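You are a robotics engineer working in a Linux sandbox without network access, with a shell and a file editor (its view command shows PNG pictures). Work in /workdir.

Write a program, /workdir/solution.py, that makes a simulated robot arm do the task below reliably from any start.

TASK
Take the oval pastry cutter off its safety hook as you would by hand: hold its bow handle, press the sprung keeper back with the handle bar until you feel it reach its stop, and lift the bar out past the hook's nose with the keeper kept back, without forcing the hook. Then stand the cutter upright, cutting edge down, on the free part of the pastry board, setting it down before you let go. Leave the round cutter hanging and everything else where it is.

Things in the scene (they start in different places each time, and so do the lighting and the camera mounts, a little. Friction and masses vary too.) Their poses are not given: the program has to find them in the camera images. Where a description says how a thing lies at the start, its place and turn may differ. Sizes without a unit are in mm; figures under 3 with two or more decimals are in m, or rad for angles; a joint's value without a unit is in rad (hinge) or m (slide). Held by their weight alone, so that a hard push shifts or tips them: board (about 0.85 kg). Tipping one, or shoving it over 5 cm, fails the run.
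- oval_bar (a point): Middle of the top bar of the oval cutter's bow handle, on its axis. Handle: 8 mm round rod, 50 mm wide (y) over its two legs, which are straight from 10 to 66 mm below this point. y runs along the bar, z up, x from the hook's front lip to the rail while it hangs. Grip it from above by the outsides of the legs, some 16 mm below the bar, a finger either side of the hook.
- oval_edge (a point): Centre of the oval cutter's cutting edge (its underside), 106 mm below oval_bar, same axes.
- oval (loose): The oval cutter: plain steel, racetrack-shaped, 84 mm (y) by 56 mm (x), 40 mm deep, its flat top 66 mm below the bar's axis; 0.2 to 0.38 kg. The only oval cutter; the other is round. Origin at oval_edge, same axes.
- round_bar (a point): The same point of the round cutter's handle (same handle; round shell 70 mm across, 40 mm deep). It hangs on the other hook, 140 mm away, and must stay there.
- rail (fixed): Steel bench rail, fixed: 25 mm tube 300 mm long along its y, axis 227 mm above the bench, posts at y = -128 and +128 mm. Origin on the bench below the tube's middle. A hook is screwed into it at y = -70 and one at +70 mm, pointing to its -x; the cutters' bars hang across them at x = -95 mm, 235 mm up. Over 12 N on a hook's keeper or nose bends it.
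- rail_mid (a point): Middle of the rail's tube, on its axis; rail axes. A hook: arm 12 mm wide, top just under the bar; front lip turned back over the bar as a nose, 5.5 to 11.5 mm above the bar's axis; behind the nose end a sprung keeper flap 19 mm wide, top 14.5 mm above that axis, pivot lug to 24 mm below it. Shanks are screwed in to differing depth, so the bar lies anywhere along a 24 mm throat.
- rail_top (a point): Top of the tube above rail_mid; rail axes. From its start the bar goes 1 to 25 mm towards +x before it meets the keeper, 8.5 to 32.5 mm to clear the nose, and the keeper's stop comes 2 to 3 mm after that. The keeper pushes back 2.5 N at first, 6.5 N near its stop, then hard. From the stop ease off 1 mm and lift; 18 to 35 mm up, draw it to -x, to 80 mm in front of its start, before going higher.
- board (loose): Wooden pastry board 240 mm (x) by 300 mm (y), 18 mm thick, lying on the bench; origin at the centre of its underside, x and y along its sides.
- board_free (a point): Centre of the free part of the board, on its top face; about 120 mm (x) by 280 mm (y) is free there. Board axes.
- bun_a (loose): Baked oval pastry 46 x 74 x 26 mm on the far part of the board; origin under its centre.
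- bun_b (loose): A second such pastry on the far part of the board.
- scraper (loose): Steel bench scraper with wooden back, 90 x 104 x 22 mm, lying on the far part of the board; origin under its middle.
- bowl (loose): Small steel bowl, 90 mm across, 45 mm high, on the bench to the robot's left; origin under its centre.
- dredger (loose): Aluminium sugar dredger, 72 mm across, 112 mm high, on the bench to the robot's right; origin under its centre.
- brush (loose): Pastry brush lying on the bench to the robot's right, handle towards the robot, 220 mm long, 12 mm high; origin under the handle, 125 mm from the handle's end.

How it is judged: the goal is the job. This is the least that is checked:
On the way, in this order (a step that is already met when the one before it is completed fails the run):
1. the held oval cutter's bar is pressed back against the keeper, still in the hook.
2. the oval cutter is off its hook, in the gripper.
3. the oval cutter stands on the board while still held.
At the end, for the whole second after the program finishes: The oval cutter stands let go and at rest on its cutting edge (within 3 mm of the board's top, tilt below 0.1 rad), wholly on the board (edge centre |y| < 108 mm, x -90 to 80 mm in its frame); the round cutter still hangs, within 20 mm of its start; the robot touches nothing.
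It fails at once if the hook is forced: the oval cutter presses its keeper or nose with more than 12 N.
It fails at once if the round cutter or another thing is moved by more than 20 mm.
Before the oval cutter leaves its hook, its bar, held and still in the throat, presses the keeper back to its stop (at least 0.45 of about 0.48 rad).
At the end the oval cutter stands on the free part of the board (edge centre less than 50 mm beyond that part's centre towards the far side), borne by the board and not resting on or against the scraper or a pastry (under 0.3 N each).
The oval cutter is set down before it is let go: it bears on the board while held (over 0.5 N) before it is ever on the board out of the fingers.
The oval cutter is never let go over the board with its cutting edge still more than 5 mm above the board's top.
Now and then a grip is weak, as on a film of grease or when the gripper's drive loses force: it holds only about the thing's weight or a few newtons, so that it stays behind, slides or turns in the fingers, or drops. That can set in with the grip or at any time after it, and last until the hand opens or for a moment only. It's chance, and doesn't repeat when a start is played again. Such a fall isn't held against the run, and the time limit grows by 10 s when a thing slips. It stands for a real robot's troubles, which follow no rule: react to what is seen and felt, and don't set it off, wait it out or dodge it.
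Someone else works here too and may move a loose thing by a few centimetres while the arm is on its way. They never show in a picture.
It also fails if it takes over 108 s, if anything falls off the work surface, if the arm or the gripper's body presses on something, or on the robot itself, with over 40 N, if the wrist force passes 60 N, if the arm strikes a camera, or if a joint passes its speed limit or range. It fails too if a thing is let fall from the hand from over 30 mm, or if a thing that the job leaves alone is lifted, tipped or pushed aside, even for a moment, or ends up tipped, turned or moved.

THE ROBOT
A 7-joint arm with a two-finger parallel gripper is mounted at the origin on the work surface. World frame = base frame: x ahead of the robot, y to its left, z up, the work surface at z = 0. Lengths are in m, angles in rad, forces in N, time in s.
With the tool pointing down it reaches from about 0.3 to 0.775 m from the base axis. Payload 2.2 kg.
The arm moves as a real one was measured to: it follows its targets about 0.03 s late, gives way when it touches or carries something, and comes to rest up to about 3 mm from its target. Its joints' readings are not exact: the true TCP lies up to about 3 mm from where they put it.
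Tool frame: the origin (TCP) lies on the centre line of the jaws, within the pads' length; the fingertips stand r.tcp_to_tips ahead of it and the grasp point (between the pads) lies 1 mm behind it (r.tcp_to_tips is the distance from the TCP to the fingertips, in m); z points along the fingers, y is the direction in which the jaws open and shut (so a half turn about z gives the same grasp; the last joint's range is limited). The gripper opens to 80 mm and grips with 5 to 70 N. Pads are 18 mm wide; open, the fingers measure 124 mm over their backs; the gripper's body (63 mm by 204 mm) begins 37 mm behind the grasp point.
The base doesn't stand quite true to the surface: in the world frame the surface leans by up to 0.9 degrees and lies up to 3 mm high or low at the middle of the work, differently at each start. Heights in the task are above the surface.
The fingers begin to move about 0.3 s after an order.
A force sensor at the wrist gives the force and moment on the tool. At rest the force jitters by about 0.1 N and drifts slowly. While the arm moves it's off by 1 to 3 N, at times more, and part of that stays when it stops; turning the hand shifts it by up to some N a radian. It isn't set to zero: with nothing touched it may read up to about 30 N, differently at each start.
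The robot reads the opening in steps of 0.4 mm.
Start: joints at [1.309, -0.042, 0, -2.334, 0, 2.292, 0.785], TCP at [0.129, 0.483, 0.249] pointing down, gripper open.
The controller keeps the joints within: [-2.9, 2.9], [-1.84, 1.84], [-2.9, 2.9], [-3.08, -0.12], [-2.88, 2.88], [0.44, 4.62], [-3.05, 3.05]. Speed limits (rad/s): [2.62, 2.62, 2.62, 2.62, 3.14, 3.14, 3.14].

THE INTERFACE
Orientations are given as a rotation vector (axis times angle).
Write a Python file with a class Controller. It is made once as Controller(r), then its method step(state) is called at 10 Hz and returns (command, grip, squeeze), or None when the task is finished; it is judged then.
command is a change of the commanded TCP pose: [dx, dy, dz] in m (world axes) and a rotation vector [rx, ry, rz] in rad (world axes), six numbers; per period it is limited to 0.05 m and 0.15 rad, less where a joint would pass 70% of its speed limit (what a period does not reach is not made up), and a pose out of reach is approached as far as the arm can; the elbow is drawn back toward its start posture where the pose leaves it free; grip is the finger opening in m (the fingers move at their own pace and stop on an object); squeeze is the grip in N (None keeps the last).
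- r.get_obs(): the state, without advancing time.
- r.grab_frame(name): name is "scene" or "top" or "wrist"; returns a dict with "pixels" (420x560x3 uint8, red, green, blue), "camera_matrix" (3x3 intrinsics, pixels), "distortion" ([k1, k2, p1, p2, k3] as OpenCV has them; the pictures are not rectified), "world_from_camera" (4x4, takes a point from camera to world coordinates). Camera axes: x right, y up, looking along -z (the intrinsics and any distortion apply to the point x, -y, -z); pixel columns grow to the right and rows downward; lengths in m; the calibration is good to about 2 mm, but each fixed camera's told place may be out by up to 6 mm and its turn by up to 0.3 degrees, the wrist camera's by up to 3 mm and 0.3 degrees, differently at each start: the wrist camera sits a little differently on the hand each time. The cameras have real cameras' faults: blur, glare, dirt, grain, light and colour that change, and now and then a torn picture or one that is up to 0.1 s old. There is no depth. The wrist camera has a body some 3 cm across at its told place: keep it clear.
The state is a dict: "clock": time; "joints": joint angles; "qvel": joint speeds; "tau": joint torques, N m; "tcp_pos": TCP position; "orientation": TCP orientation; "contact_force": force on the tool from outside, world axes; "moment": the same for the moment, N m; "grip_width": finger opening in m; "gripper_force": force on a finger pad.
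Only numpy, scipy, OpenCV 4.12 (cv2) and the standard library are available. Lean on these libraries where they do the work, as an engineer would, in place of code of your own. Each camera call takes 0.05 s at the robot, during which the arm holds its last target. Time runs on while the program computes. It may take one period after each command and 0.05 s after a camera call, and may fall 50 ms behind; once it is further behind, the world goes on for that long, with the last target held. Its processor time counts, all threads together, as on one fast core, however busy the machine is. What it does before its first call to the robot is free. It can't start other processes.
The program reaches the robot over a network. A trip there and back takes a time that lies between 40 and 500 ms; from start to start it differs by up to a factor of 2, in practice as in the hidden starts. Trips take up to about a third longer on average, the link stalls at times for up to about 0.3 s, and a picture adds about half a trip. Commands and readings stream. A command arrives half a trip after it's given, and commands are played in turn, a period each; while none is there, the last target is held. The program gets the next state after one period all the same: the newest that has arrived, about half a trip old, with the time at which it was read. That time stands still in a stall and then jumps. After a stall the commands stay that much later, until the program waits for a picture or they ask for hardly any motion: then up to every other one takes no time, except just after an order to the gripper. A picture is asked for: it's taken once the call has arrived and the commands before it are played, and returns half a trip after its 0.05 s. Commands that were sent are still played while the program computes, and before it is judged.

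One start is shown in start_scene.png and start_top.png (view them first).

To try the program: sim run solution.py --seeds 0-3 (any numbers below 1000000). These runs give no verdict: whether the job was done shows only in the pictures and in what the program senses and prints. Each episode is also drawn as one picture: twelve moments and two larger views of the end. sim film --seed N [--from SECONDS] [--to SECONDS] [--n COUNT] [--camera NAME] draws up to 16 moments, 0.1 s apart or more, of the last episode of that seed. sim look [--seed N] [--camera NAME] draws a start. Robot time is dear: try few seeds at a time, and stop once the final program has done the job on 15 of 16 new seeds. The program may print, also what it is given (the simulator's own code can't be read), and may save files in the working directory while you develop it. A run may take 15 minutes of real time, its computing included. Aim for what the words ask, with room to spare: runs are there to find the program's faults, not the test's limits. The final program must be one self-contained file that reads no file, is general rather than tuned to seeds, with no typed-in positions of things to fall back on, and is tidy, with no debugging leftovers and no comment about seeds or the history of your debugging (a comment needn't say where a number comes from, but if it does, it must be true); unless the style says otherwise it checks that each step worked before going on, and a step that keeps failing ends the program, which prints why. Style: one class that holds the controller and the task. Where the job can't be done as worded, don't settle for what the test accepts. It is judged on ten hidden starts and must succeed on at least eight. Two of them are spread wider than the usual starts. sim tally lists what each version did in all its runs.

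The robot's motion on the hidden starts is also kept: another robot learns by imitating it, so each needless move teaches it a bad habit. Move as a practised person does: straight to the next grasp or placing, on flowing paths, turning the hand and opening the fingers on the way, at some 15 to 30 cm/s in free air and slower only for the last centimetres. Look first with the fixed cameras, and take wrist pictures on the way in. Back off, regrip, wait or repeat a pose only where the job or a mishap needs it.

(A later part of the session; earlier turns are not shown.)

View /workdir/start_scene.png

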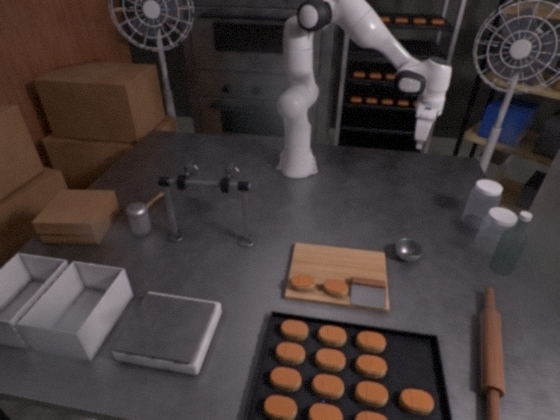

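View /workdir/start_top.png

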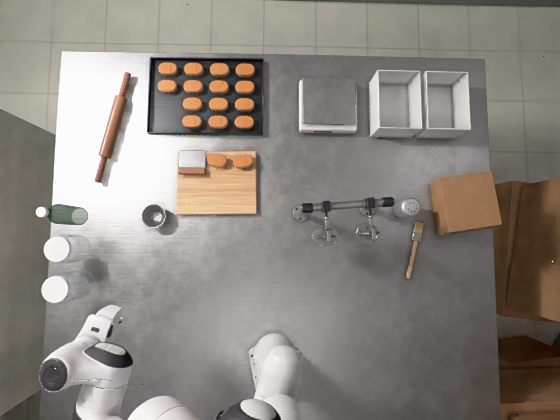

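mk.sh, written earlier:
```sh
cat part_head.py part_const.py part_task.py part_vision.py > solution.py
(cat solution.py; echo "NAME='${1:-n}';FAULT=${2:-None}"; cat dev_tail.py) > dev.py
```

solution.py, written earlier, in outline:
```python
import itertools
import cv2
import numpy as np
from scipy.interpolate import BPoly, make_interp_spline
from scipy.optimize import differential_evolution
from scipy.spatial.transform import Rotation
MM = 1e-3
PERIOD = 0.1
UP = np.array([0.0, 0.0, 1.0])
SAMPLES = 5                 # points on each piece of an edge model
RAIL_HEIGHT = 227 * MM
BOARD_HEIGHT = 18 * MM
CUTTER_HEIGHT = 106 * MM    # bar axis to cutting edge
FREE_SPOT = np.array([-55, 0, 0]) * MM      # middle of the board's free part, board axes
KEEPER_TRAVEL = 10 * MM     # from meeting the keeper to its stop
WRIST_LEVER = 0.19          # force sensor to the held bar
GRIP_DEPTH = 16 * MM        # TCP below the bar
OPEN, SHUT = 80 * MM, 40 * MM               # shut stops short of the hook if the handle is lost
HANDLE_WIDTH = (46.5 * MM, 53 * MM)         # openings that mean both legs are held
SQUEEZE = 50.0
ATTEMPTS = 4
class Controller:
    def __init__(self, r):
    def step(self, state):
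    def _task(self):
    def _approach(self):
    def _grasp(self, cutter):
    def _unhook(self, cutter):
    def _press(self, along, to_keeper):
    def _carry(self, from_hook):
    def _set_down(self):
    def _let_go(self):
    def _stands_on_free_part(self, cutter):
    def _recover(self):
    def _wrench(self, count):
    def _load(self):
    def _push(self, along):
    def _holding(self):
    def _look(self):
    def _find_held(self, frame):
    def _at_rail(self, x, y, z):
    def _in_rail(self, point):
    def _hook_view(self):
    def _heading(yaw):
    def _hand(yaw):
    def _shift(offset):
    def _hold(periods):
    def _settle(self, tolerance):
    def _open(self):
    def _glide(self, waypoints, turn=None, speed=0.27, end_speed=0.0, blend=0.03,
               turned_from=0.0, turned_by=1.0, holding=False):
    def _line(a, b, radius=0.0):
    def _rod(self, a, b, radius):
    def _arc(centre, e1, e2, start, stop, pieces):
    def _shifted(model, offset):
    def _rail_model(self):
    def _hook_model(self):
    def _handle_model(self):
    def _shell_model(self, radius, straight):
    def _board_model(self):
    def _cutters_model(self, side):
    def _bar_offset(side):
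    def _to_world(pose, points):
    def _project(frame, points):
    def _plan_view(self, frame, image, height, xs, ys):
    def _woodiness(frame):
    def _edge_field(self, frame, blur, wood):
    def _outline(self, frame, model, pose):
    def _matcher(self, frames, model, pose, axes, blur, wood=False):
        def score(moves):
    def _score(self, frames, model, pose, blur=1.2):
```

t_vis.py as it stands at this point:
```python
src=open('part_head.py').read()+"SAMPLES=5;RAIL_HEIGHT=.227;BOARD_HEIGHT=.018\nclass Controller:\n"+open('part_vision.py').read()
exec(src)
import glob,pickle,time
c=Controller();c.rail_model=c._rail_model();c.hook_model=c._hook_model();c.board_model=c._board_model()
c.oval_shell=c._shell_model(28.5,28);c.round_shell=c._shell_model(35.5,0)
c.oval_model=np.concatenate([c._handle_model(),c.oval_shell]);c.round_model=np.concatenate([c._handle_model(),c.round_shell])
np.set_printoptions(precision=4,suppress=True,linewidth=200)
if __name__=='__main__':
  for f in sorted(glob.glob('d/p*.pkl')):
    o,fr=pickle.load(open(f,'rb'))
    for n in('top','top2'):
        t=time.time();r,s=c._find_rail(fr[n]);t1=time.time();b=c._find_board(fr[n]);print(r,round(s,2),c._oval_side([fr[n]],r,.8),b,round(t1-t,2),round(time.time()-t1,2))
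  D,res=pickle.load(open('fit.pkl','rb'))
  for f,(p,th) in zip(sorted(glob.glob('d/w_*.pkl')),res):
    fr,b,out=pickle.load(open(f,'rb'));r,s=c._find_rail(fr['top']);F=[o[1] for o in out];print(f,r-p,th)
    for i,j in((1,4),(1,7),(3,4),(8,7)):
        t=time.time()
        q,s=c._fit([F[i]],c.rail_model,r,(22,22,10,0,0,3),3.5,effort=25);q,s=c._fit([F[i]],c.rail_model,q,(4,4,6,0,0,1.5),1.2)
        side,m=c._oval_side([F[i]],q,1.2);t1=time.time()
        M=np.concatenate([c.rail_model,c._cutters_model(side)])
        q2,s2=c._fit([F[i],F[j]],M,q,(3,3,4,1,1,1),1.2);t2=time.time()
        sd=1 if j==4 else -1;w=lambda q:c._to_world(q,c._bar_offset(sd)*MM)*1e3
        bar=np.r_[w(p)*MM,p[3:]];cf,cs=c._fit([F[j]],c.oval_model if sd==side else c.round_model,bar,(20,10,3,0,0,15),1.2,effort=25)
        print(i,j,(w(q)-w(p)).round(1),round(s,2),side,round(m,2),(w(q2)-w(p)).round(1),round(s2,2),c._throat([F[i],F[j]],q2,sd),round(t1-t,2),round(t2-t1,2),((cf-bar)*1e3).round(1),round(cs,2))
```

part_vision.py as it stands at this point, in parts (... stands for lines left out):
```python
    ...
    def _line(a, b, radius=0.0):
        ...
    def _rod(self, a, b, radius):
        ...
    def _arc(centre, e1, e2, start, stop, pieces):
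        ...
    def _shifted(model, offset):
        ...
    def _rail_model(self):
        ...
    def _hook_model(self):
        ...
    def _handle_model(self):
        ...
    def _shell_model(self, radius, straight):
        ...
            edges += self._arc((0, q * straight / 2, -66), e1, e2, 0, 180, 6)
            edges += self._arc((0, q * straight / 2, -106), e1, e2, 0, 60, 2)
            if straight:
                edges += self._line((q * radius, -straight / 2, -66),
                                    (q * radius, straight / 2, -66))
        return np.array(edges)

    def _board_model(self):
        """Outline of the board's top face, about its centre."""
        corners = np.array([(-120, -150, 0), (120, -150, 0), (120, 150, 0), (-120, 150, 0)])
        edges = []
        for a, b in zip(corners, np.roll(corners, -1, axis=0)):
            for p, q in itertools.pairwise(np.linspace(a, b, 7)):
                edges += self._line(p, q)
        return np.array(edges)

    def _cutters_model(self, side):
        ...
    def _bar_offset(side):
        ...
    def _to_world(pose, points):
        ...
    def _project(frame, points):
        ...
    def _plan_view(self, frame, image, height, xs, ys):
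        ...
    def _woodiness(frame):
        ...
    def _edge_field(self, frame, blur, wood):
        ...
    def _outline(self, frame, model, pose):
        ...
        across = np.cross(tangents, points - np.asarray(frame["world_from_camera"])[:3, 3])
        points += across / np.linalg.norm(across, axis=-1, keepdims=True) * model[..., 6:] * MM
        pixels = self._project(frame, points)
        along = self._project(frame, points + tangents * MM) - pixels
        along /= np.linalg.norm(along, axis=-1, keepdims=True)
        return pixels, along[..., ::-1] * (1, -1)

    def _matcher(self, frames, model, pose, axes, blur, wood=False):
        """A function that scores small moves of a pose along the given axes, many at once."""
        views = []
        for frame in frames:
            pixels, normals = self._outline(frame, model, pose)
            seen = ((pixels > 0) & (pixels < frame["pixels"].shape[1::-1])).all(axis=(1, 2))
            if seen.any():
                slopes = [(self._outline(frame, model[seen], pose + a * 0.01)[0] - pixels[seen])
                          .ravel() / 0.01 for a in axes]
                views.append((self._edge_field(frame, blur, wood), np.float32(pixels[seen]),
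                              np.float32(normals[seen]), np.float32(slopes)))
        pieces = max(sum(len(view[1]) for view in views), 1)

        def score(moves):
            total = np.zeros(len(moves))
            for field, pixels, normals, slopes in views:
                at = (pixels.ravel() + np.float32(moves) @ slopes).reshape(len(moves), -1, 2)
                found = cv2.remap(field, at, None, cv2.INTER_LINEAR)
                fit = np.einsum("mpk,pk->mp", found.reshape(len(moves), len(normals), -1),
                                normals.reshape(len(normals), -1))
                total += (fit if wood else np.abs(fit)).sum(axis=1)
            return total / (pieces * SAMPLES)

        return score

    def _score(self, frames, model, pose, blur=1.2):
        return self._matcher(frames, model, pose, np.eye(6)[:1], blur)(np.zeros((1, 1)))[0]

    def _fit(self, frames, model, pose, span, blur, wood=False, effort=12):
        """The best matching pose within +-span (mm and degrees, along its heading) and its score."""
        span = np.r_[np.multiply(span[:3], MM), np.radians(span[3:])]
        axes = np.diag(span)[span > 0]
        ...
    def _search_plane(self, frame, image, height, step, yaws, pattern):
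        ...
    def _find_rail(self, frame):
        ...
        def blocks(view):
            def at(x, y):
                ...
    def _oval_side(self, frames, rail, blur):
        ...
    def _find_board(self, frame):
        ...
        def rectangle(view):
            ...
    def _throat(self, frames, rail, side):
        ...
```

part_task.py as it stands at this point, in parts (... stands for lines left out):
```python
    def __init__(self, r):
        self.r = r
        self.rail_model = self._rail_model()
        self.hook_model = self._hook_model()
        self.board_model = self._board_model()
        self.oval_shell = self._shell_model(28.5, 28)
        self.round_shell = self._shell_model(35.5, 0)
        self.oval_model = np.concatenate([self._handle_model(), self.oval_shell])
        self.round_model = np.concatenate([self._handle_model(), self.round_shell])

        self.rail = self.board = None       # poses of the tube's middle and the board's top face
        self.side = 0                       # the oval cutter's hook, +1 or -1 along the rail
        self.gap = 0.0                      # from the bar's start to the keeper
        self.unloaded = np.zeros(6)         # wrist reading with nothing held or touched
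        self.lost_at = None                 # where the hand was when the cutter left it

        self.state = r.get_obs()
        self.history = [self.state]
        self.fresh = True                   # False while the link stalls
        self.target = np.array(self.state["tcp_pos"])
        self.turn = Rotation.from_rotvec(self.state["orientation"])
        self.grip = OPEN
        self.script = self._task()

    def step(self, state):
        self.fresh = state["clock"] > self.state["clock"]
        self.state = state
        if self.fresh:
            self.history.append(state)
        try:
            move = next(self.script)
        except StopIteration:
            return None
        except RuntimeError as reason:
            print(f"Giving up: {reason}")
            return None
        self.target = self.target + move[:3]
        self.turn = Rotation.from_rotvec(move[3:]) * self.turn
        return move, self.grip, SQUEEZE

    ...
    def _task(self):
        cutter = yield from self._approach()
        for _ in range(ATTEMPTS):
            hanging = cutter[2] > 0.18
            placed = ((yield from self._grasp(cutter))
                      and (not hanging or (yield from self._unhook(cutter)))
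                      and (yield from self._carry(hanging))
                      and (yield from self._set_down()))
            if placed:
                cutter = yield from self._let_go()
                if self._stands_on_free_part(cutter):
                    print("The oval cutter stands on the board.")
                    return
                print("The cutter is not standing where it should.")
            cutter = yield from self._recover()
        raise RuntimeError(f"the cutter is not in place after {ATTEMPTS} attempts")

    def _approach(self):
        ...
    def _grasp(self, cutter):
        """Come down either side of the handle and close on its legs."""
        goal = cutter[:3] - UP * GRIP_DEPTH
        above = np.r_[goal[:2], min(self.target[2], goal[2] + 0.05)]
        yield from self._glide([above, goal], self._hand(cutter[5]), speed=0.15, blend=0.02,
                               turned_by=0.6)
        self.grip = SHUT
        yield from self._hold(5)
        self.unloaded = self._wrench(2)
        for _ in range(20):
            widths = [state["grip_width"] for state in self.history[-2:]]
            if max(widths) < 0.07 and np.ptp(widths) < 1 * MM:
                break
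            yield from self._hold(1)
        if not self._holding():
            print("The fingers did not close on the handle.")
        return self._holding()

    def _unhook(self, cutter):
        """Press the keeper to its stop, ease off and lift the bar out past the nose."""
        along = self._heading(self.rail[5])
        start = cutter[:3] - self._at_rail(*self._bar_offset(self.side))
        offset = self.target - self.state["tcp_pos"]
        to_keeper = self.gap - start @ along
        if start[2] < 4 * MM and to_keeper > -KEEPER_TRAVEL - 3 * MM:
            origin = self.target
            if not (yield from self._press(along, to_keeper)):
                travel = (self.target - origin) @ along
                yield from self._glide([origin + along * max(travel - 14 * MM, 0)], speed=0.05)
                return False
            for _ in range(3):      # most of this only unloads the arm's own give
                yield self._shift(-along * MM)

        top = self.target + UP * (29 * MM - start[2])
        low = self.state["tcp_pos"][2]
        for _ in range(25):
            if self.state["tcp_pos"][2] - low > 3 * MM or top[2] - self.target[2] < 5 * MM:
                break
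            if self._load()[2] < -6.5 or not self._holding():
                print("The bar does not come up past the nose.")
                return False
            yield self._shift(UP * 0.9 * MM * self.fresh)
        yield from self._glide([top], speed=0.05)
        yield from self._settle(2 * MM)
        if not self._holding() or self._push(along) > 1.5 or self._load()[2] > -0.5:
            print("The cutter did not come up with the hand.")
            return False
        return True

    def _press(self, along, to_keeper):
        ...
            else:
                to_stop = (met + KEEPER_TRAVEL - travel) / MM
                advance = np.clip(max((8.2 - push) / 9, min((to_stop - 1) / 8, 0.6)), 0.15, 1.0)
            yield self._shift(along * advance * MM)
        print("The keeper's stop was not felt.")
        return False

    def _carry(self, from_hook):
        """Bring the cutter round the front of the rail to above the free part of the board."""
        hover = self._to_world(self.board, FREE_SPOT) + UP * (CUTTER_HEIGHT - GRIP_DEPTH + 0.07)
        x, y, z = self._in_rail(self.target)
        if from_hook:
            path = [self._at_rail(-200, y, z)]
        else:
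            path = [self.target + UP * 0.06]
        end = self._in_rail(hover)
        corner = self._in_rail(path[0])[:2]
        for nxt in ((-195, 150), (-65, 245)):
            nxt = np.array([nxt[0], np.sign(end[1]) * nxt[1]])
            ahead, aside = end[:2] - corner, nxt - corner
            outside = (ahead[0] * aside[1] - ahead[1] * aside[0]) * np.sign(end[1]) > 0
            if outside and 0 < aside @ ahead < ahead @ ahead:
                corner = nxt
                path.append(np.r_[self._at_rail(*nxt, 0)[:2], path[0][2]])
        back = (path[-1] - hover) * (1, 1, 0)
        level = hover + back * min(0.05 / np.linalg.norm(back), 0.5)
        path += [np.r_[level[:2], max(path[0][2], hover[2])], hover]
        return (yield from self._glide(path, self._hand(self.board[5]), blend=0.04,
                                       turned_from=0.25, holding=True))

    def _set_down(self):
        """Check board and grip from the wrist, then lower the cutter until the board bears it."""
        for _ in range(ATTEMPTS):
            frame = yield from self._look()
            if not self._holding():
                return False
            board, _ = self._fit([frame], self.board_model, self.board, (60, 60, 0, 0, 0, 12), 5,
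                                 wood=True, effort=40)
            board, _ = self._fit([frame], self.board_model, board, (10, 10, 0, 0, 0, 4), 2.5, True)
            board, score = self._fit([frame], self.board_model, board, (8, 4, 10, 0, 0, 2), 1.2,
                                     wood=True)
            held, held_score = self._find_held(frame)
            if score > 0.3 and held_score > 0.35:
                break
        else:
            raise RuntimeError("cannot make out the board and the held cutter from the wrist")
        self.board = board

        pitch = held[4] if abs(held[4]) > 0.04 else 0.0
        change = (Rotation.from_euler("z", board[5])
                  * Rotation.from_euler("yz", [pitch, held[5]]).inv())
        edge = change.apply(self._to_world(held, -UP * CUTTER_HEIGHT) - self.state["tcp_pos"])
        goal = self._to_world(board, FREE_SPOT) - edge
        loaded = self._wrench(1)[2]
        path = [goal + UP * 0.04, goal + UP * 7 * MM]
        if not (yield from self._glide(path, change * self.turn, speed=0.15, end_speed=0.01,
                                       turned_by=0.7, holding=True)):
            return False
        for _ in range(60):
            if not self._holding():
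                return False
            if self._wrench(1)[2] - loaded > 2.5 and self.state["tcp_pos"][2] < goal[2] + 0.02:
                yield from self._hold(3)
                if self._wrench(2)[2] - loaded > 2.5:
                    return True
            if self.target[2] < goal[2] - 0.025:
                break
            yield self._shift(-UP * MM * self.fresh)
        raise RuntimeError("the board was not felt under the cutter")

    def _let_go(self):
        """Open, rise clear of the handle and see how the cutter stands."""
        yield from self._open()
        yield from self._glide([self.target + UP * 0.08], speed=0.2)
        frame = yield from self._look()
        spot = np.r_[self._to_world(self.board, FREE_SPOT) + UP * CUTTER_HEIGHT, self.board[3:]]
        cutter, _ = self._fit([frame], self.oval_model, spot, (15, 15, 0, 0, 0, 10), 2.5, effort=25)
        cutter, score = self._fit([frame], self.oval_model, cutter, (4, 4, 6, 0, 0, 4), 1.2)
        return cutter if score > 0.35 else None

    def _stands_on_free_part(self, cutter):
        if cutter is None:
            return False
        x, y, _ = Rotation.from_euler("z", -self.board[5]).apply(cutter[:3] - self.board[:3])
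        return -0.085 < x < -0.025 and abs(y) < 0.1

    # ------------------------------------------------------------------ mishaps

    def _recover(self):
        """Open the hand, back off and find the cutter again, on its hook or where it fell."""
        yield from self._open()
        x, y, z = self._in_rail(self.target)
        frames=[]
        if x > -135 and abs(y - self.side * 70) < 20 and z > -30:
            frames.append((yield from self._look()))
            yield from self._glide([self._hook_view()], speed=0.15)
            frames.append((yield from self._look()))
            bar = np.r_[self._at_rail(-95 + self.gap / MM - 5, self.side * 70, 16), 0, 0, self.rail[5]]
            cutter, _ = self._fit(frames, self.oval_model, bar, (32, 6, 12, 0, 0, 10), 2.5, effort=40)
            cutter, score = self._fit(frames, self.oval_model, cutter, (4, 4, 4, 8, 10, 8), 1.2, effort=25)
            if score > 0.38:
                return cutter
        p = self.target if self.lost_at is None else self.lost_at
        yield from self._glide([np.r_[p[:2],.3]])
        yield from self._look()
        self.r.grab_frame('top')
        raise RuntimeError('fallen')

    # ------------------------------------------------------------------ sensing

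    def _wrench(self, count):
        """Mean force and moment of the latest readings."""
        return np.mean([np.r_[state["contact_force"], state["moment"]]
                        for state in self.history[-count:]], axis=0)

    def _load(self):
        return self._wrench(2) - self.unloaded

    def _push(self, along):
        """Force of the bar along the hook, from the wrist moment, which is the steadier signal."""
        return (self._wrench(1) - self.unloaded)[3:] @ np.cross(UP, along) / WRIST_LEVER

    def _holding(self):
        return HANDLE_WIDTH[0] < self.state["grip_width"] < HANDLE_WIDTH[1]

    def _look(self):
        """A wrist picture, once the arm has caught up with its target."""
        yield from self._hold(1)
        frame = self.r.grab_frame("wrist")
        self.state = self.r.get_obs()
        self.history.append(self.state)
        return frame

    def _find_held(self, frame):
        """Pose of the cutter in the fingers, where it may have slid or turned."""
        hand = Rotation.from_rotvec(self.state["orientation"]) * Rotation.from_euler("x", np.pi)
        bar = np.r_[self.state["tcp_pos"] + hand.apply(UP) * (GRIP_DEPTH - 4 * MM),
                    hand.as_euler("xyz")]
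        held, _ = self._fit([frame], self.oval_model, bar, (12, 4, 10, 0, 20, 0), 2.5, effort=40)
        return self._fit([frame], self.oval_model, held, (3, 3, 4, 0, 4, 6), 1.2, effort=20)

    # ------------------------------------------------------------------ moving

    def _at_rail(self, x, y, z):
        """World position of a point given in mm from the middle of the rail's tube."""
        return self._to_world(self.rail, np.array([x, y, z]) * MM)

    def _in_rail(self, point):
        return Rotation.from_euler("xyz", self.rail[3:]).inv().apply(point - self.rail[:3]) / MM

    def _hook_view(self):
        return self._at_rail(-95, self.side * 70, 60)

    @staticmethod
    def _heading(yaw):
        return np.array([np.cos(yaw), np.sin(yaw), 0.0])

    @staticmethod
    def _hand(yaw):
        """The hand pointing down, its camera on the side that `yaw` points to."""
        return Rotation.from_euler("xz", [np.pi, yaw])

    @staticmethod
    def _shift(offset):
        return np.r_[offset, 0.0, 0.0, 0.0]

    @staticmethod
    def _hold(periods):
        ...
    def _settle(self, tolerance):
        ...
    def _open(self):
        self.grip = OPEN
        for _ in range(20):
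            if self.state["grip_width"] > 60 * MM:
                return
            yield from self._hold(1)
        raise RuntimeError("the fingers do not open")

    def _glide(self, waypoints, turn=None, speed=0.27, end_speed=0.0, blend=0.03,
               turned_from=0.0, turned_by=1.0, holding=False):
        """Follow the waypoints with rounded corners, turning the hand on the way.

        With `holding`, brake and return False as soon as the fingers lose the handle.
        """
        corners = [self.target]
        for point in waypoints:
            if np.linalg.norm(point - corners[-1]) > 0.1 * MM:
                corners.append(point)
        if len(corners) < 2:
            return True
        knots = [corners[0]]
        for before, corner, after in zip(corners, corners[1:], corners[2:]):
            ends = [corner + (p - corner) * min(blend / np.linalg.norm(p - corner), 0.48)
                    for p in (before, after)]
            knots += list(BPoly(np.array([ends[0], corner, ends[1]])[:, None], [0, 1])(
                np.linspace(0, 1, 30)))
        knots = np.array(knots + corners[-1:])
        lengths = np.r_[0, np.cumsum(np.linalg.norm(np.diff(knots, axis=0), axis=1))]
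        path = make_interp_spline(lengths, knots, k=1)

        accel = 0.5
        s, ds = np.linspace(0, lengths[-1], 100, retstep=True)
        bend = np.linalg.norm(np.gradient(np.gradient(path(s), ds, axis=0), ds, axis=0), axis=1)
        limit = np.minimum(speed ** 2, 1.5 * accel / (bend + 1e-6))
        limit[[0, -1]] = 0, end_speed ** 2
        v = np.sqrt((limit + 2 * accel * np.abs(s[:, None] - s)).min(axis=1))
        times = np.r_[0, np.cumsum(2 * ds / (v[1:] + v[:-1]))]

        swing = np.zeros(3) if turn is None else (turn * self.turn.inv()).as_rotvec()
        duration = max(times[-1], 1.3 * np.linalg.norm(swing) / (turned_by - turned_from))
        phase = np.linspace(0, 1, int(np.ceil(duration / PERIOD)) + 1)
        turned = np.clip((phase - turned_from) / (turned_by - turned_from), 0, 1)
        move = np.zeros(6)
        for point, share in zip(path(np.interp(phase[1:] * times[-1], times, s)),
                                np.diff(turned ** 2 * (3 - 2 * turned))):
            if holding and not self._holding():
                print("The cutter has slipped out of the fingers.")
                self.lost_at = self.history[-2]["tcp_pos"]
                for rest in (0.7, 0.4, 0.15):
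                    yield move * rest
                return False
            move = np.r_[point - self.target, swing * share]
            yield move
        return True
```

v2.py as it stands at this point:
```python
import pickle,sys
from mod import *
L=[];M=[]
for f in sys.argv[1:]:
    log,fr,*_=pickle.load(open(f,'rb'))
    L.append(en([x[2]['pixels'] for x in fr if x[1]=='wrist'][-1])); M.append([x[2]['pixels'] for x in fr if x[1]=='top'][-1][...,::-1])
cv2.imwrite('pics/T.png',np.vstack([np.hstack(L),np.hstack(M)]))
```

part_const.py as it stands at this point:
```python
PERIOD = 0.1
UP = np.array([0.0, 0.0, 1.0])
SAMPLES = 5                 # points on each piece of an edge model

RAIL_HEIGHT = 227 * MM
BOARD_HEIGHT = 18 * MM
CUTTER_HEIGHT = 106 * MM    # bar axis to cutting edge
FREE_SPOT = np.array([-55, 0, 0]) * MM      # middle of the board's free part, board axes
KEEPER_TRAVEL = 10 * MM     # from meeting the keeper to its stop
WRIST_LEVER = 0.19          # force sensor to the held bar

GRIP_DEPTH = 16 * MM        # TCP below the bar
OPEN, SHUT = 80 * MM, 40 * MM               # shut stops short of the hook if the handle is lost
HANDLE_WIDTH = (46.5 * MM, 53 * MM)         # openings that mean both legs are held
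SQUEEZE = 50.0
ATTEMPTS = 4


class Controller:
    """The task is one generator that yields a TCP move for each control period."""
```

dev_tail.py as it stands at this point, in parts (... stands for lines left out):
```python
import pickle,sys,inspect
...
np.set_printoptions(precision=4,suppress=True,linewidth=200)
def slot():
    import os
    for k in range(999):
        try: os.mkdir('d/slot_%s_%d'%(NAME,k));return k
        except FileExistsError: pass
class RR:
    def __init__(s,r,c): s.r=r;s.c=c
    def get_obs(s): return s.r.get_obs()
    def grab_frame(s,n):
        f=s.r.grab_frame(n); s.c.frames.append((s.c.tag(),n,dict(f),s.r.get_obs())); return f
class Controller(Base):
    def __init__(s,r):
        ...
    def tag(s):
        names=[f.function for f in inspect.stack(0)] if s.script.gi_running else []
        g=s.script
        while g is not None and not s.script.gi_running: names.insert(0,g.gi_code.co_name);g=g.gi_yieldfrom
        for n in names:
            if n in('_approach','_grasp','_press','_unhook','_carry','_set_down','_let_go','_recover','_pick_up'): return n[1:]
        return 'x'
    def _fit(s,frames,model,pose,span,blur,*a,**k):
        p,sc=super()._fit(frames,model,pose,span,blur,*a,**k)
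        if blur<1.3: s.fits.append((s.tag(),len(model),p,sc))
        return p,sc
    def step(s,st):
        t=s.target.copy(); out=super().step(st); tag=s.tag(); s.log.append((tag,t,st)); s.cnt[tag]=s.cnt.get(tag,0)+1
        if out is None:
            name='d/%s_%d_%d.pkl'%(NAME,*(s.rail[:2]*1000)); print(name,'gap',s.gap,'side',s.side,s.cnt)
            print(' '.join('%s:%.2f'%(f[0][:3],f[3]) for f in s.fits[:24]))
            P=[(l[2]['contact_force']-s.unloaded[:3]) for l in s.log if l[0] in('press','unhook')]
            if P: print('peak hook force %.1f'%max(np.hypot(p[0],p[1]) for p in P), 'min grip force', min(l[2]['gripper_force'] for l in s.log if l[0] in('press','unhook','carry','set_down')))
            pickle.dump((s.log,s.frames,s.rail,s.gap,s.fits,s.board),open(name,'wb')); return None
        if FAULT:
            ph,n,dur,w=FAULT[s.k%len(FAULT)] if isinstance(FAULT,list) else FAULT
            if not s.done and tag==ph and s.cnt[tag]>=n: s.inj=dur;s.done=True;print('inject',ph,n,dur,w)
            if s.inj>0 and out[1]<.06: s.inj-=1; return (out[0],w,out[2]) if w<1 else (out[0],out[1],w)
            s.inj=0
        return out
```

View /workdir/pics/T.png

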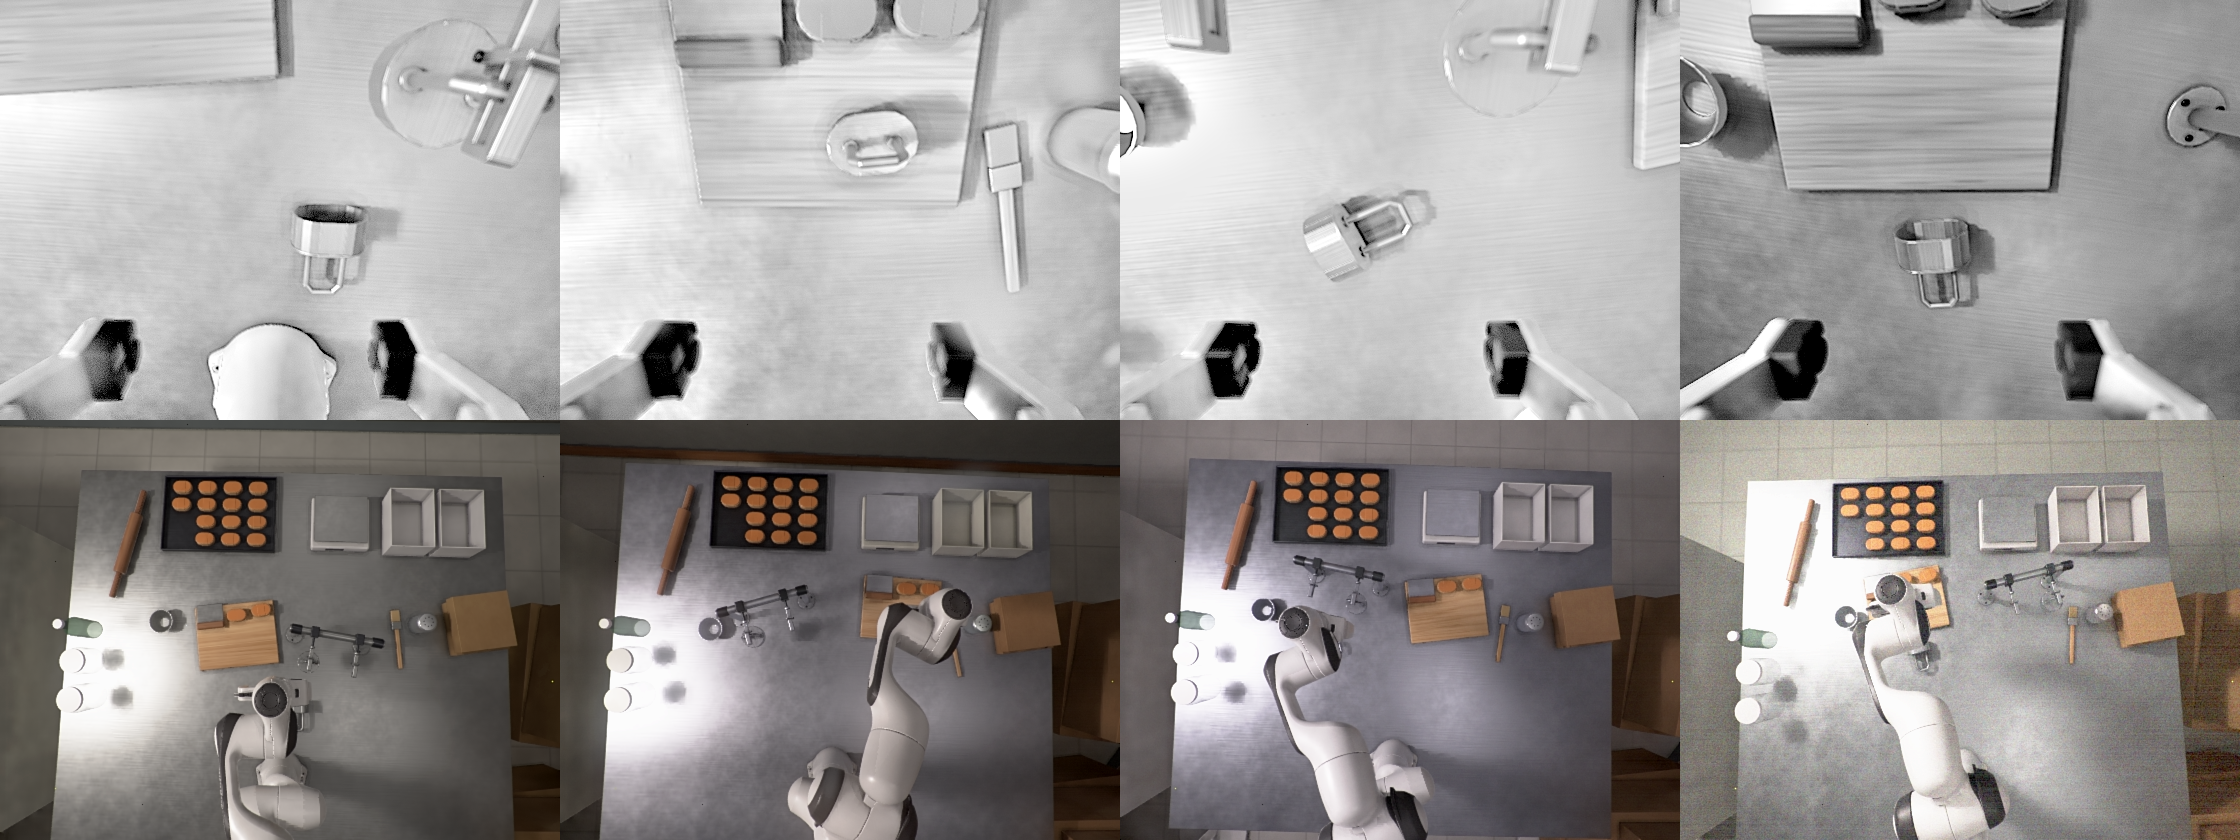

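```bash
cd /workdir; python3 - <<'E'
s=open('part_vision.py').read()
s=s.replace('''    def _board_model(self):''','''    def _lying_model(self):
        """The edges of the oval cutter that show when it lies on its +x side."""
        edges = self._rod((0, -7, 0), (0, 7, 0), 4)
        for q in (-1, 1):
            for z in (-66, -106):
                edges += self._arc((0, q * 14, z), (28, 0, 0), (0, q * 28, 0), 90, 180, 3)
                edges += self._line((-28, 0, z), (-28, q * 14, z))
            edges += self._line((0, q * 14, -106), (0, q * 14, -86), q * 28)
            edges += self._line((0, q * 14, -86), (0, q * 14, -66), q * 28)
        return np.concatenate([self._handle_model(), edges])

    def _board_model(self):''')
s+='''
    def _find_fallen(self, frame, near):
        """Likely poses of the cutter, standing or on its side near a point, the best first."""
        grid = np.array(list(itertools.product(np.arange(-45, 46, 4.5) * MM, repeat=2)))
        lies = ([(0.0, CUTTER_HEIGHT, yaw) for yaw in np.arange(0, np.pi, np.pi / 10)]
                + [(np.pi / 2, 28 * MM, yaw) for yaw in np.arange(0, 2 * np.pi, np.pi / 14)])
        found = []
        for tile in itertools.product((-0.09, 0, 0.09), repeat=2):
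            for pitch, height, yaw in lies:
                middle = near[:2] + tile
                bar = middle + self._heading(yaw)[:2] * 0.05 * np.sin(pitch)
                pose = np.r_[bar, self._surface(middle) + height, 0, pitch, yaw]
                scores = self._matcher([frame], self._model_for(pose), pose, np.eye(6)[:2], 1.6,
                                       whole=True)(grid)
                pose[:2] += grid[np.argmax(scores)]
                found.append((scores.max(), pose))
        found.sort(key=lambda item: -item[0])
        fits = [self._refine_fallen([frame], pose) for _, pose in found[:12]]
        return max(fits, key=lambda fit: fit[1])

    def _refine_fallen(self, frames, pose):
        model = self._model_for(pose)
        pose, _ = self._fit(frames, model, pose, (12, 12, 16, 0, 0, 12), 1.6, effort=25)
        pose, _ = self._fit(frames, model, pose, (4, 4, 12, 0, 12, 5), 1.2, effort=25)
        pose, _ = self._fit(frames, model, pose, (3, 3, 5, 0, 5, 3), 1.0, effort=20)
        return pose, self._score(frames, model, pose, 1.0, whole=True)

    def _model_for(self, pose):
        return self.lying_model if pose[4] > 0.8 else self.oval_model

    def _surface(self, point):
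        """Height of the board or the bench at a point."""
        local = Rotation.from_euler("z", -self.board[5]).apply(np.r_[point[:2], 0] - self.board[:3])
        on_board = abs(local[0]) < 0.12 and abs(local[1]) < 0.15
        return self.board[2] if on_board else self.rail[2] - RAIL_HEIGHT
'''
s=s.replace('''blur, wood=False):
        """A function that scores small moves of a pose along the given axes, many at once."""''','''blur, wood=False, whole=False):
        """A function that scores small moves of a pose along the given axes, many at once.

        With `whole`, edges outside the picture count as missing instead of being left out.
        """''')
s=s.replace("        pieces = max(sum(len(view[1]) for view in views), 1)","        pieces = len(model) * len(frames) if whole else sum(len(view[1]) for view in views)").replace("total / (pieces * SAMPLES)","total / max(pieces * SAMPLES, 1)")
s=s.replace('''blur=1.2):
        return self._matcher(frames, model, pose, np.eye(6)[:1], blur)(np.zeros((1, 1)))[0]''','''blur=1.2, whole=False):
        score = self._matcher(frames, model, pose, np.eye(6)[:1], blur, whole=whole)
        return score(np.zeros((1, 1)))[0]''')
open('part_vision.py','w').write(s)
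s=open('part_task.py').read()
s=s.replace("        self.oval_shell = self._shell","        self.lying_model = self._lying_model()\n        self.oval_shell = self._shell")
open('part_task.py','w').write(s)
E
sh mk.sh; cat > t2.py <<'E'
from solution import *
import pickle,sys,time,mod
np.set_printoptions(precision=3,suppress=True,linewidth=200)
class R:
    def get_obs(s): return dict(tcp_pos=np.zeros(3),orientation=np.zeros(3),clock=0)
c=Controller(R());L=[]
for f in sys.argv[1:]:
    log,fr,c.rail,gap,fits,c.board=pickle.load(open(f,'rb'))
    x=[x for x in fr if x[1]=='wrist'][-1];t=time.time();p,s=c._find_fallen(x[2],x[3]['tcp_pos']);print(p,s,time.time()-t,x[3]['tcp_pos'],c._surface(p))
    im=cv2.resize(mod.en(x[2]['pixels']),None,fx=2,fy=2)
    for u in c._outline(x[2],c._model_for(p),p)[0].reshape(-1,2): cv2.circle(im,tuple((u*2+1).astype(int).tolist()),1,(0,0,255),-1)
    L.append(im[100:700,300:900])
    for d in((.25,0,0),(0,.28,0),(0,-.28,0)): print('   elsewhere',c._find_fallen(x[2],x[3]['tcp_pos']+d)[1])
cv2.imwrite('pics/T.png',np.hstack(L))
E
OMP_NUM_THREADS=1 python3 t2.py d/drop*.pkl
```

View /workdir/pics/T.png

```text
[ 0.148 -0.052  0.03   0.     1.521  3.165] 0.7381932308799342 1.537257432937622 [0.316 0.019 0.3  ] 0.00034324249597525447
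   elsewhere 0.37148814954255754
   elsewhere 0.46556922511050575
   elsewhere 0.4837187917608964
[ 0.562 -0.289  0.127  0.     0.008  0.027] 0.7839286355411306 1.5277297496795654 [ 0.544 -0.25   0.3  ] 0.018000000000000002
   elsewhere 0.3672960783305921
   elsewhere 0.44681773466222424
   elsewhere 0.46332590203536184
[0.415 0.214 0.034 0.    1.555 5.064] 0.8066226356907895 1.4812753200531006 [0.481 0.222 0.3  ] -0.0015919045889130623
   elsewhere 0.28095827604594986
   elsewhere 0.4622698332134046
   elsewhere 0.3748858507941751
[ 0.648  0.268  0.122  0.    -0.014  0.155] 0.6260618322035846 1.4626948833465576 [0.567 0.151 0.3  ] 0.018000000000000002
   elsewhere 0.31324926677503084
   elsewhere 0.495705855520148
   elsewhere 0.39468186322380516
```

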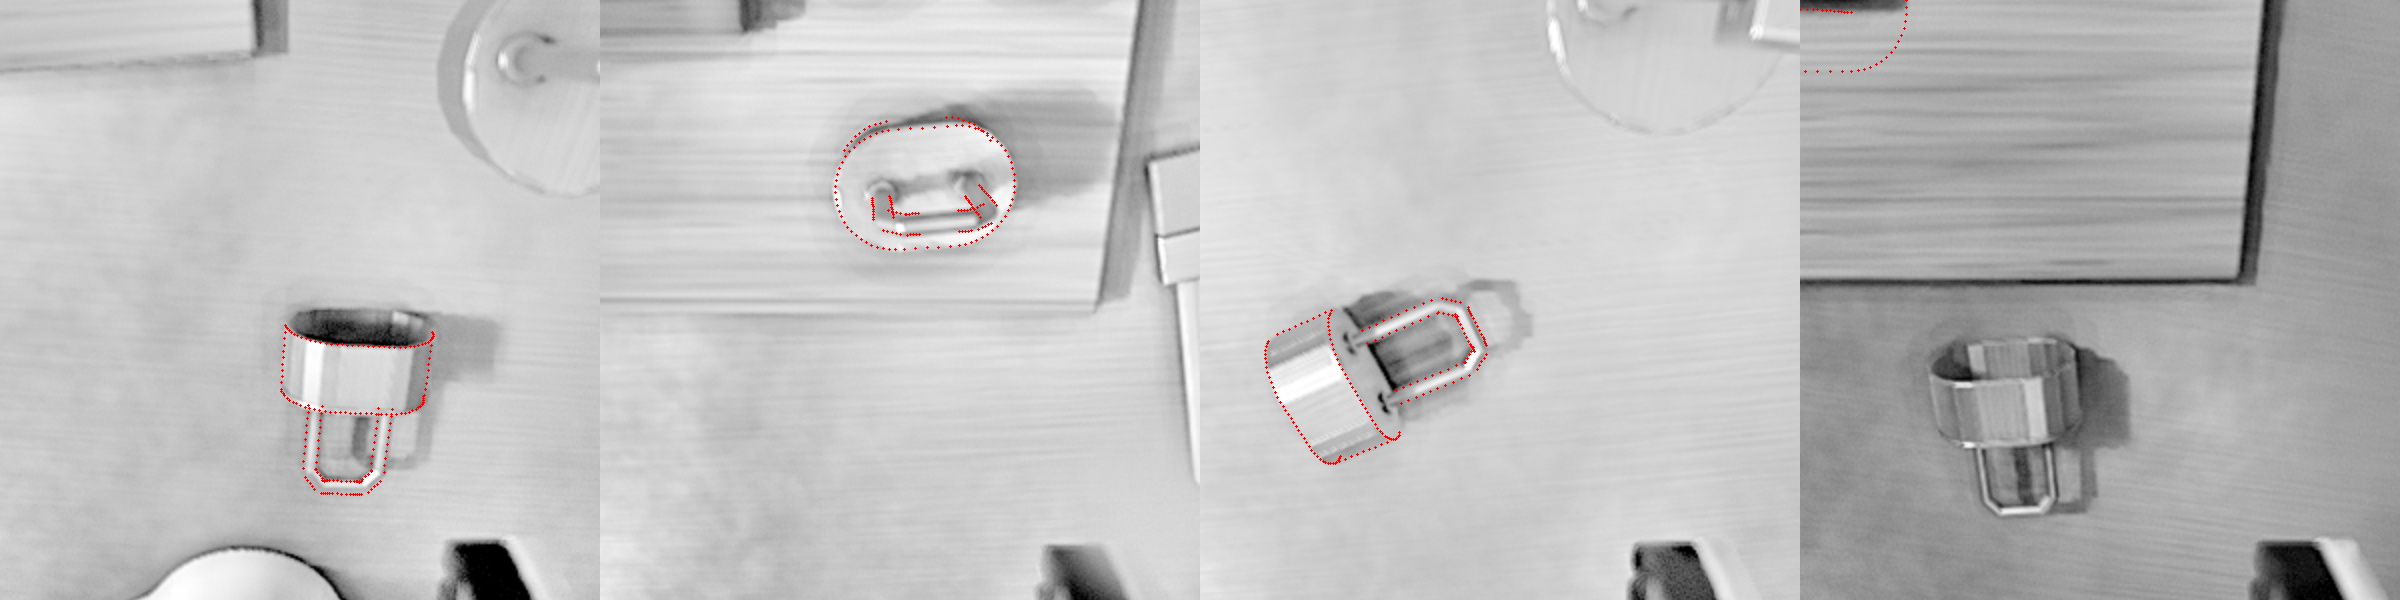

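```bash
cd /workdir; python3 - <<'E'
s=open('part_vision.py').read()
s=s.replace('''"""Likely poses of the cutter, standing or on its side near a point, the best first."""''','''"""The best match for the cutter, standing or on its side near a point, and its score."""''')
s=s.replace("itertools.product((-0.09, 0, 0.09), repeat=2):","itertools.product((-0.18, -0.09, 0, 0.09), (-0.18, -0.09, 0, 0.09, 0.18)):")
s=s.replace("found[:12]","found[:16]")
open('part_vision.py','w').write(s)

s=open('part_task.py').read()
a=s.index("    def _recover(self):"); b=s.index("    # ------------------------------------------------------------------ sensing")
s=s[:a]+'''    def _recover(self):
        """Open the hand and find the cutter again, on its hook or where it fell."""
        yield from self._open()
        x, y, z = self._in_rail(self.last_held)
        if x > -175 and abs(y - self.side * 70) < 25 and z > -30:
            cutter = yield from self._find_on_hook()
            if cutter is not None:
                return cutter

        view = np.r_[self.last_held[:2], 0.31]
        yield from self._glide([np.r_[self.target[:2], view[2]], view])
        frames = [(yield from self._look())]
        cutter, score = self._find_fallen(frames[0], view)
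        if score < 0.5:
            raise RuntimeError("cannot find the cutter where it fell")
        cutter[5] = (cutter[5] + np.pi) % (2 * np.pi) - np.pi
        grip = self._grip_point(cutter)
        if not 0.27 < np.hypot(*grip[:2]) < 0.775:
            raise RuntimeError("the cutter has fallen out of reach")
        yaw = self._clear_yaw(cutter)
        view = np.r_[grip[:2], grip[2] + 0.11]
        yield from self._glide([np.r_[grip[:2], self.target[2]]], self._hand(yaw))
        frames.append((yield from self._look()))
        cutter, score = self._refine_fallen(frames, cutter)
        if score < 0.5:
            raise RuntimeError("a second look does not confirm the fallen cutter")
        return cutter

    def _find_on_hook(self):
        """Pose of the cutter if it is still on its hook, in the throat or on top of the nose."""
        frames = [(yield from self._look())]
        view = self._hook_view()
        yield from self._glide([np.r_[self.target[:2], view[2]], view], self._hand(self.rail[5]),
                               speed=0.15)
        frames.append((yield from self._look()))
        fits = []
        for x, z in itertools.product((-22, -6, 10), (9, 22)):
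            bar = np.r_[self._at_rail(x - 95 + self.gap / MM, self.side * 70, z), 0, 0, self.rail[5]]
            bar, _ = self._fit(frames, self.oval_model, bar, (10, 5, 7, 0, 0, 8), 2.0, effort=20)
            fits.append(self._fit(frames, self.oval_model, bar, (4, 3, 3, 6, 8, 6), 1.2, effort=20))
        cutter, score = max(fits, key=lambda fit: fit[1])
        return cutter if score > 0.38 else None

    def _clear_yaw(self, cutter):
        """Of the two turns of the hand that fit the handle, one that keeps clear of the rail."""
        grip = self._grip_point(cutter)
        stops = [grip, grip - self._heading(cutter[5]) * 0.12] if self._lies(cutter) else [grip]
        outline = np.array([(x, y, 0) for x in (-32, 32) for y in np.linspace(-102, 102, 9)]
                           + [(-55, 0, 0), (55, 0, 0), (100, -10, 0), (100, 30, 0)]) * MM
        boxes = np.array([(0, 0, 25, 150), (-65, self.side * 70, 62, 12),
                          (-65, -self.side * 70, 67, 36)])      # centre and half size, rail axes
        bearing = np.arctan2(grip[1], grip[0])
        for swing in sorted((cutter[5] - bearing) % np.pi - np.array([0, np.pi]), key=abs):
            points = np.concatenate([self._in_rail(self._to_world(np.r_[stop, 0, 0, bearing + swing],
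                                                                  outline)) for stop in stops])
            room = (np.abs(points[:, None, :2] - boxes[:, :2]) - boxes[:, 2:]).max(axis=2).min()
            if -2.1 < swing < 2.6 and room > 6:
                return bearing + swing
        raise RuntimeError("the cutter has fallen too close to the rail for the hand")

    def _stand_up(self, cutter):
        """Tip the lying cutter onto its edge, letting the handle pivot in a light grip."""
        grip = self.target
        towards = self._heading(cutter[5])
        pivot = self._to_world(cutter, np.array([28 * MM, 0, -CUTTER_HEIGHT]))
        axis = np.cross(towards, UP)
        arc = [pivot + Rotation.from_rotvec(axis * angle).apply(grip - pivot) + UP * 2 * MM
               for angle in np.linspace(0, cutter[4], 9)[1:]]
        if not (yield from self._glide(arc, speed=0.08, holding=True)):
            return False
        self.squeeze = SQUEEZE
        yield from self._hold(5)
        return self._holding()

'''+s[b:]
s=s.replace("        view = np.r_[grip[:2], grip[2] + 0.11]\n","")
s=s.replace('''                      and (not hanging or (yield from self._unhook(cutter)))
''','''                      and (not hanging or (yield from self._unhook(cutter)))
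                      and (not self._lies(cutter) or (yield from self._stand_up(cutter)))
''')
s=s.replace("        self.lost_at = None                 # where the hand was when the cutter left it\n","        self.last_held = None               # where the hand last had the handle\n")
s=s.replace('''                self.lost_at = self.history[-2]["tcp_pos"]\n''','')
s=s.replace('''            self.history.append(state)
        try:''','''            self.history.append(state)
        if self.grip == SHUT and state["gripper_force"] > 0 and self._holding():
            self.last_held = state["tcp_pos"]
        try:''')
s=s.replace("        self.grip = OPEN\n        self.script","        self.grip, self.squeeze = OPEN, SQUEEZE\n        self.script").replace("return move, self.grip, SQUEEZE","return move, self.grip, self.squeeze")
a=s.index("        goal = cutter[:3] - UP * GRIP_DEPTH"); b=s.index("    def _unhook")
s=s[:a]+'''        goal = self.last_held = self._grip_point(cutter)
        above = np.r_[goal[:2], min(self.target[2], goal[2] + 0.05)]
        yaw = (self.turn * self._hand(0).inv()).as_euler("xyz")[2]
        yaw += (cutter[5] - yaw + np.pi / 2) % np.pi - np.pi / 2
        yield from self._glide([above, goal], self._hand(yaw), speed=0.15, blend=0.02,
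                               turned_by=0.6)
        self.grip, self.squeeze = SHUT, PIVOT_SQUEEZE if self._lies(cutter) else SQUEEZE
        yield from self._hold(5)
        self.unloaded = self._wrench(2)
        for _ in range(20):
            widths = [state["grip_width"] for state in self.history[-2:]]
            if max(widths) < 0.07 and np.ptp(widths) < 1 * MM:
                break
            yield from self._hold(1)
        if not self._holding(ON_LEGS):
            print("The fingers did not close on the handle.")
            return False
        return True

'''+s[b:]
s=s.replace('''    def _holding(self):
        return HANDLE_WIDTH[0] < self.state["grip_width"] < HANDLE_WIDTH[1]
''','''    def _holding(self, narrowest=ON_SHOULDERS):
        return narrowest < self.state["grip_width"] < 53 * MM

    @staticmethod
    def _lies(cutter):
        return cutter[4] > 0.8

    def _grip_point(self, cutter):
        """Where the TCP goes; a pivoting handle is taken deeper, to stay on its straight legs."""
        depth = GRIP_DEPTH + (6 * MM if self._lies(cutter) else 0)
        point = self._to_world(cutter, -UP * depth)
        return np.r_[point[:2], max(point[2], self._surface(point) + self.r.tcp_to_tips + 6 * MM)]
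''')
a=s.index("    def _unhook"); b=s.index("    def _carry")
s=s[:a]+s[a:b].replace("self._holding()","self._holding(ON_LEGS)").replace('''        offset = self.target - self.state["tcp_pos"]\n''','')+s[b:]
a=s.index("        x, y, z = self._in_rail(self.target)\n        if from_hook"); b=s.index("    def _set_down")
s=s[:a]+'''        front = -np.clip(self.rail[:3] @ self._heading(self.rail[5]) / MM - 265, 178, 200)
        if from_hook:
            path = [self._at_rail(front, *self._in_rail(self.target)[1:])]
        else:
            far = np.linalg.norm((hover - self.target)[:2]) > 0.15
            path = [np.r_[self.target[:2], 0.235 if far else hover[2]]]
        corner, end = self._in_rail(path[0])[:2], self._in_rail(hover)[:2]
        side = np.sign(end[1])
        for bend in np.array([(front, side * 150), (-65, side * 245)]):
            ahead, aside = end - corner, bend - corner
            outside = (ahead[0] * aside[1] - ahead[1] * aside[0]) * side > 0
            if outside and side * corner[1] < side * bend[1] < side * end[1]:
                corner = bend
                path.append(np.r_[self._at_rail(*bend, 0)[:2], path[0][2]])
        back = (path[-1] - hover)[:2]
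        level = hover[:2] + back * 0.05 / max(np.linalg.norm(back), 0.1)
        path += [np.r_[level, path[0][2]], hover]
        return (yield from self._glide(path, self._hand(self.board[5]), blend=0.04,
                                       turned_from=0.25 if from_hook else 0.35, holding=True))

'''+s[b:]
s=s.replace('''            frame = yield from self._look()
            if not self._holding():
                return False
''','''            frame = yield from self._look()
            if not self._holding():
                print("The cutter has slipped out of the fingers.")
                return False
''')
s=s.replace('''        for _ in range(60):
            if not self._holding():
                return False''','''        for _ in range(60):
            if not self._holding():
                print("The cutter has slipped out of the fingers.")
                return False''')
s=s.replace('''        self.history.append(self.state)
        return frame''','''        self.history.append(self.state)
        if np.linalg.norm(self.state["tcp_pos"] - self.target) > 8 * MM:
            yield from self._hold(4)
            self.target = self.state["tcp_pos"]      # part of a move was out of the arm's reach
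        return frame''')
open('part_task.py','w').write(s)
s=open('part_vision.py').read()
s=s.replace("if pose[4] > 0.8 else","if self._lies(pose) else")
open('part_vision.py','w').write(s)
s=open('part_const.py').read()
s=s.replace('''HANDLE_WIDTH = (46.5 * MM, 53 * MM)         # openings that mean both legs are held
SQUEEZE = 50.0
''','''ON_LEGS, ON_SHOULDERS = 46.5 * MM, 42 * MM  # least openings with the handle in the fingers
SQUEEZE, PIVOT_SQUEEZE = 50.0, 7.0
''')
open('part_const.py','w').write(s)
s=open('dev_tail.py').read()
s=s.replace("s.r=r;s.c=c","s.r=r;s.c=c;s.tcp_to_tips=r.tcp_to_tips").replace("'_pick_up'","'_stand_up'").replace("s.fits[:24]","[f for f in s.fits if f[0]!='recover' or f[3]>.6][4:]")
s=s.replace("    def step(s,st):","""    def _recover(s):
        c=yield from super()._recover(); print('recovered',c,s._in_rail(c[:3]).round(1)); return c
    def _find_held(s,f):
        p,sc=super()._find_held(f); print('held',((p[:3]-s.state['tcp_pos'])*1e3).round(1),p[3:],round(sc,2)); return p,sc
    def step(s,st):""")
open('dev_tail.py','w').write(s)
E
sed -i 's/class R:/class R:\n    tcp_to_tips=.008/' t2.py; sed -i '/elsewhere/d' t2.py
sh mk.sh drop2 "[('carry',6,4,.051),('carry',11,4,.051),('carry',17,4,.051),('carry',23,4,.051)]"; OMP_NUM_THREADS=1 python3 t2.py d/drop_*.pkl; sim run dev.py --seeds 8-11
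```

```text
[ 0.148 -0.052  0.03   0.     1.521  3.165] 0.7381932308799342 2.6731932163238525 [0.316 0.019 0.3  ] 0.00034324249597525447
[ 0.562 -0.289  0.127  0.     0.008  0.027] 0.7839286355411306 2.64365291595459 [ 0.544 -0.25   0.3  ] 0.018000000000000002
[0.415 0.214 0.034 0.    1.555 5.064] 0.8066226356907895 2.7514517307281494 [0.481 0.222 0.3  ] -0.0015919045889130623
[0.376 0.138 0.033 0.    1.544 3.361] 0.7369376734683388 2.716292381286621 [0.567 0.151 0.3  ] -0.0003202193377827567
seed 8: ran (31.77 s, 2.27 s of it while the program computed)
  peaks (forces smoothed over 0.04 s; joint_speed as a share of its limit): {'wrist_N': 8.93, 'joint_speed': 0.32}
  printed:
    inject carry 17 4 0.051
    The cutter has slipped out of the fingers.
    recovered [ 0.5241 -0.2833  0.1254  0.      0.0047 -0.0597] [-212.8 -482.8 -102.4]
    held [ 3.  -0.5 19. ] [ 0.0016  0.0314 -0.0506] 0.52
    The oval cutter stands on the board.
    d/drop2_584_241.pkl gap 0.0105 side -1 {'approach': 37, 'grasp': 43, 'press': 52, 'unhook': 21, 'carry': 38, 'set_down': 15, 'recover': 37, 'let_go': 16, 'x': 1}
    app:0.96 app:0.94 app:0.72 rec:0.75 rec:0.76 rec:0.69 rec:0.75 rec:0.68 rec:0.71 rec:0.75 rec:0.76 rec:0.72 rec:0.73 set:0.92 set:0.52 let:0.67
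    peak hook force 8.7 min grip force 0.0
seed 9: ran (34.89 s, 2.25 s of it while the program computed)
  peaks (forces smoothed over 0.04 s; joint_speed as a share of its limit): {'wrist_N': 8.16, 'joint_speed': 0.37}
  printed:
    inject carry 11 4 0.051
    The cutter has slipped out of the fingers.
    recovered [ 0.4668  0.0021  0.1089  0.     -0.0163  0.2045] [-154.   274.4 -121. ]
    held [ 1.6 -1.3 16.8] [0.0009 0.0343 0.1993] 0.56
    The oval cutter stands on the board.
    d/drop2_680_-230.pkl gap 0.01225 side 1 {'approach': 56, 'grasp': 47, 'press': 45, 'unhook': 21, 'carry': 45, 'recover': 38, 'set_down': 16, 'let_go': 18, 'x': 1}
    app:0.87 app:0.96 app:0.67 rec:0.74 rec:0.74 rec:0.74 rec:0.74 rec:0.62 rec:0.61 rec:0.61 rec:0.67 rec:0.67 set:0.92 set:0.56 let:0.61
    peak hook force 8.4 min grip force 0.0
seed 10: ran (36.32 s, 2.19 s of it while the program computed)
  peaks (forces smoothed over 0.04 s; joint_speed as a share of its limit): {'wrist_N': 11.24, 'joint_speed': 0.34}
  printed:
    inject carry 6 4 0.051
    The cutter has slipped out of the fingers.
    recovered [ 0.4574  0.2463  0.0367  0.      1.5519 -0.4904] [-220.6   10.1 -192.2]
    held [ 5.3  0.9 17.3] [0.0013 0.18   0.0347] 0.6
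    The oval cutter stands on the board.
    d/drop2_675_195.pkl gap 0.019 side 1 {'approach': 37, 'grasp': 51, 'press': 47, 'unhook': 21, 'carry': 52, 'recover': 36, 'stand_up': 24, 'set_down': 17, 'let_go': 17, 'x': 1}
    app:1.02 app:0.87 app:0.66 rec:0.74 rec:0.72 rec:0.74 rec:0.73 rec:0.62 rec:0.61 rec:0.64 rec:0.73 rec:0.72 set:0.97 set:0.60 let:0.74
    peak hook force 8.3 min grip force 0.0
seed 11: ran (36.66 s, 2.45 s of it while the program computed)
  peaks (forces smoothed over 0.04 s; joint_speed as a share of its limit): {'wrist_N': 7.81, 'joint_speed': 0.36}
  printed:
    inject carry 23 4 0.051
    The cutter has slipped out of the fingers.
    recovered [ 0.3409 -0.1774  0.1031  0.     -0.0093  1.5474] [ -21.2 -412.1 -121.5]
    held [-2.8 -0.1 17. ] [ 0.0012  0.0043 -0.141 ] 0.56
    The oval cutter stands on the board.
    d/drop2_610_135.pkl gap 0.0095 side 1 {'approach': 37, 'grasp': 46, 'press': 44, 'unhook': 21, 'carry': 67, 'recover': 50, 'set_down': 17, 'let_go': 17, 'x': 1}
    app:0.86 app:0.92 app:0.62 rec:0.70 rec:0.71 rec:0.69 rec:0.71 rec:0.62 rec:0.61 set:0.97 set:0.56 let:0.63
    peak hook force 8.3 min grip force 0.0
seed 8 drawn, picture: /workdir/pics/film_25_8.png
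seed 9 drawn, picture: /workdir/pics/film_25_9.png
seed 10 drawn, picture: /workdir/pics/film_25_10.png
seed 11 drawn, picture: /workdir/pics/film_25_11.png
4 run
```

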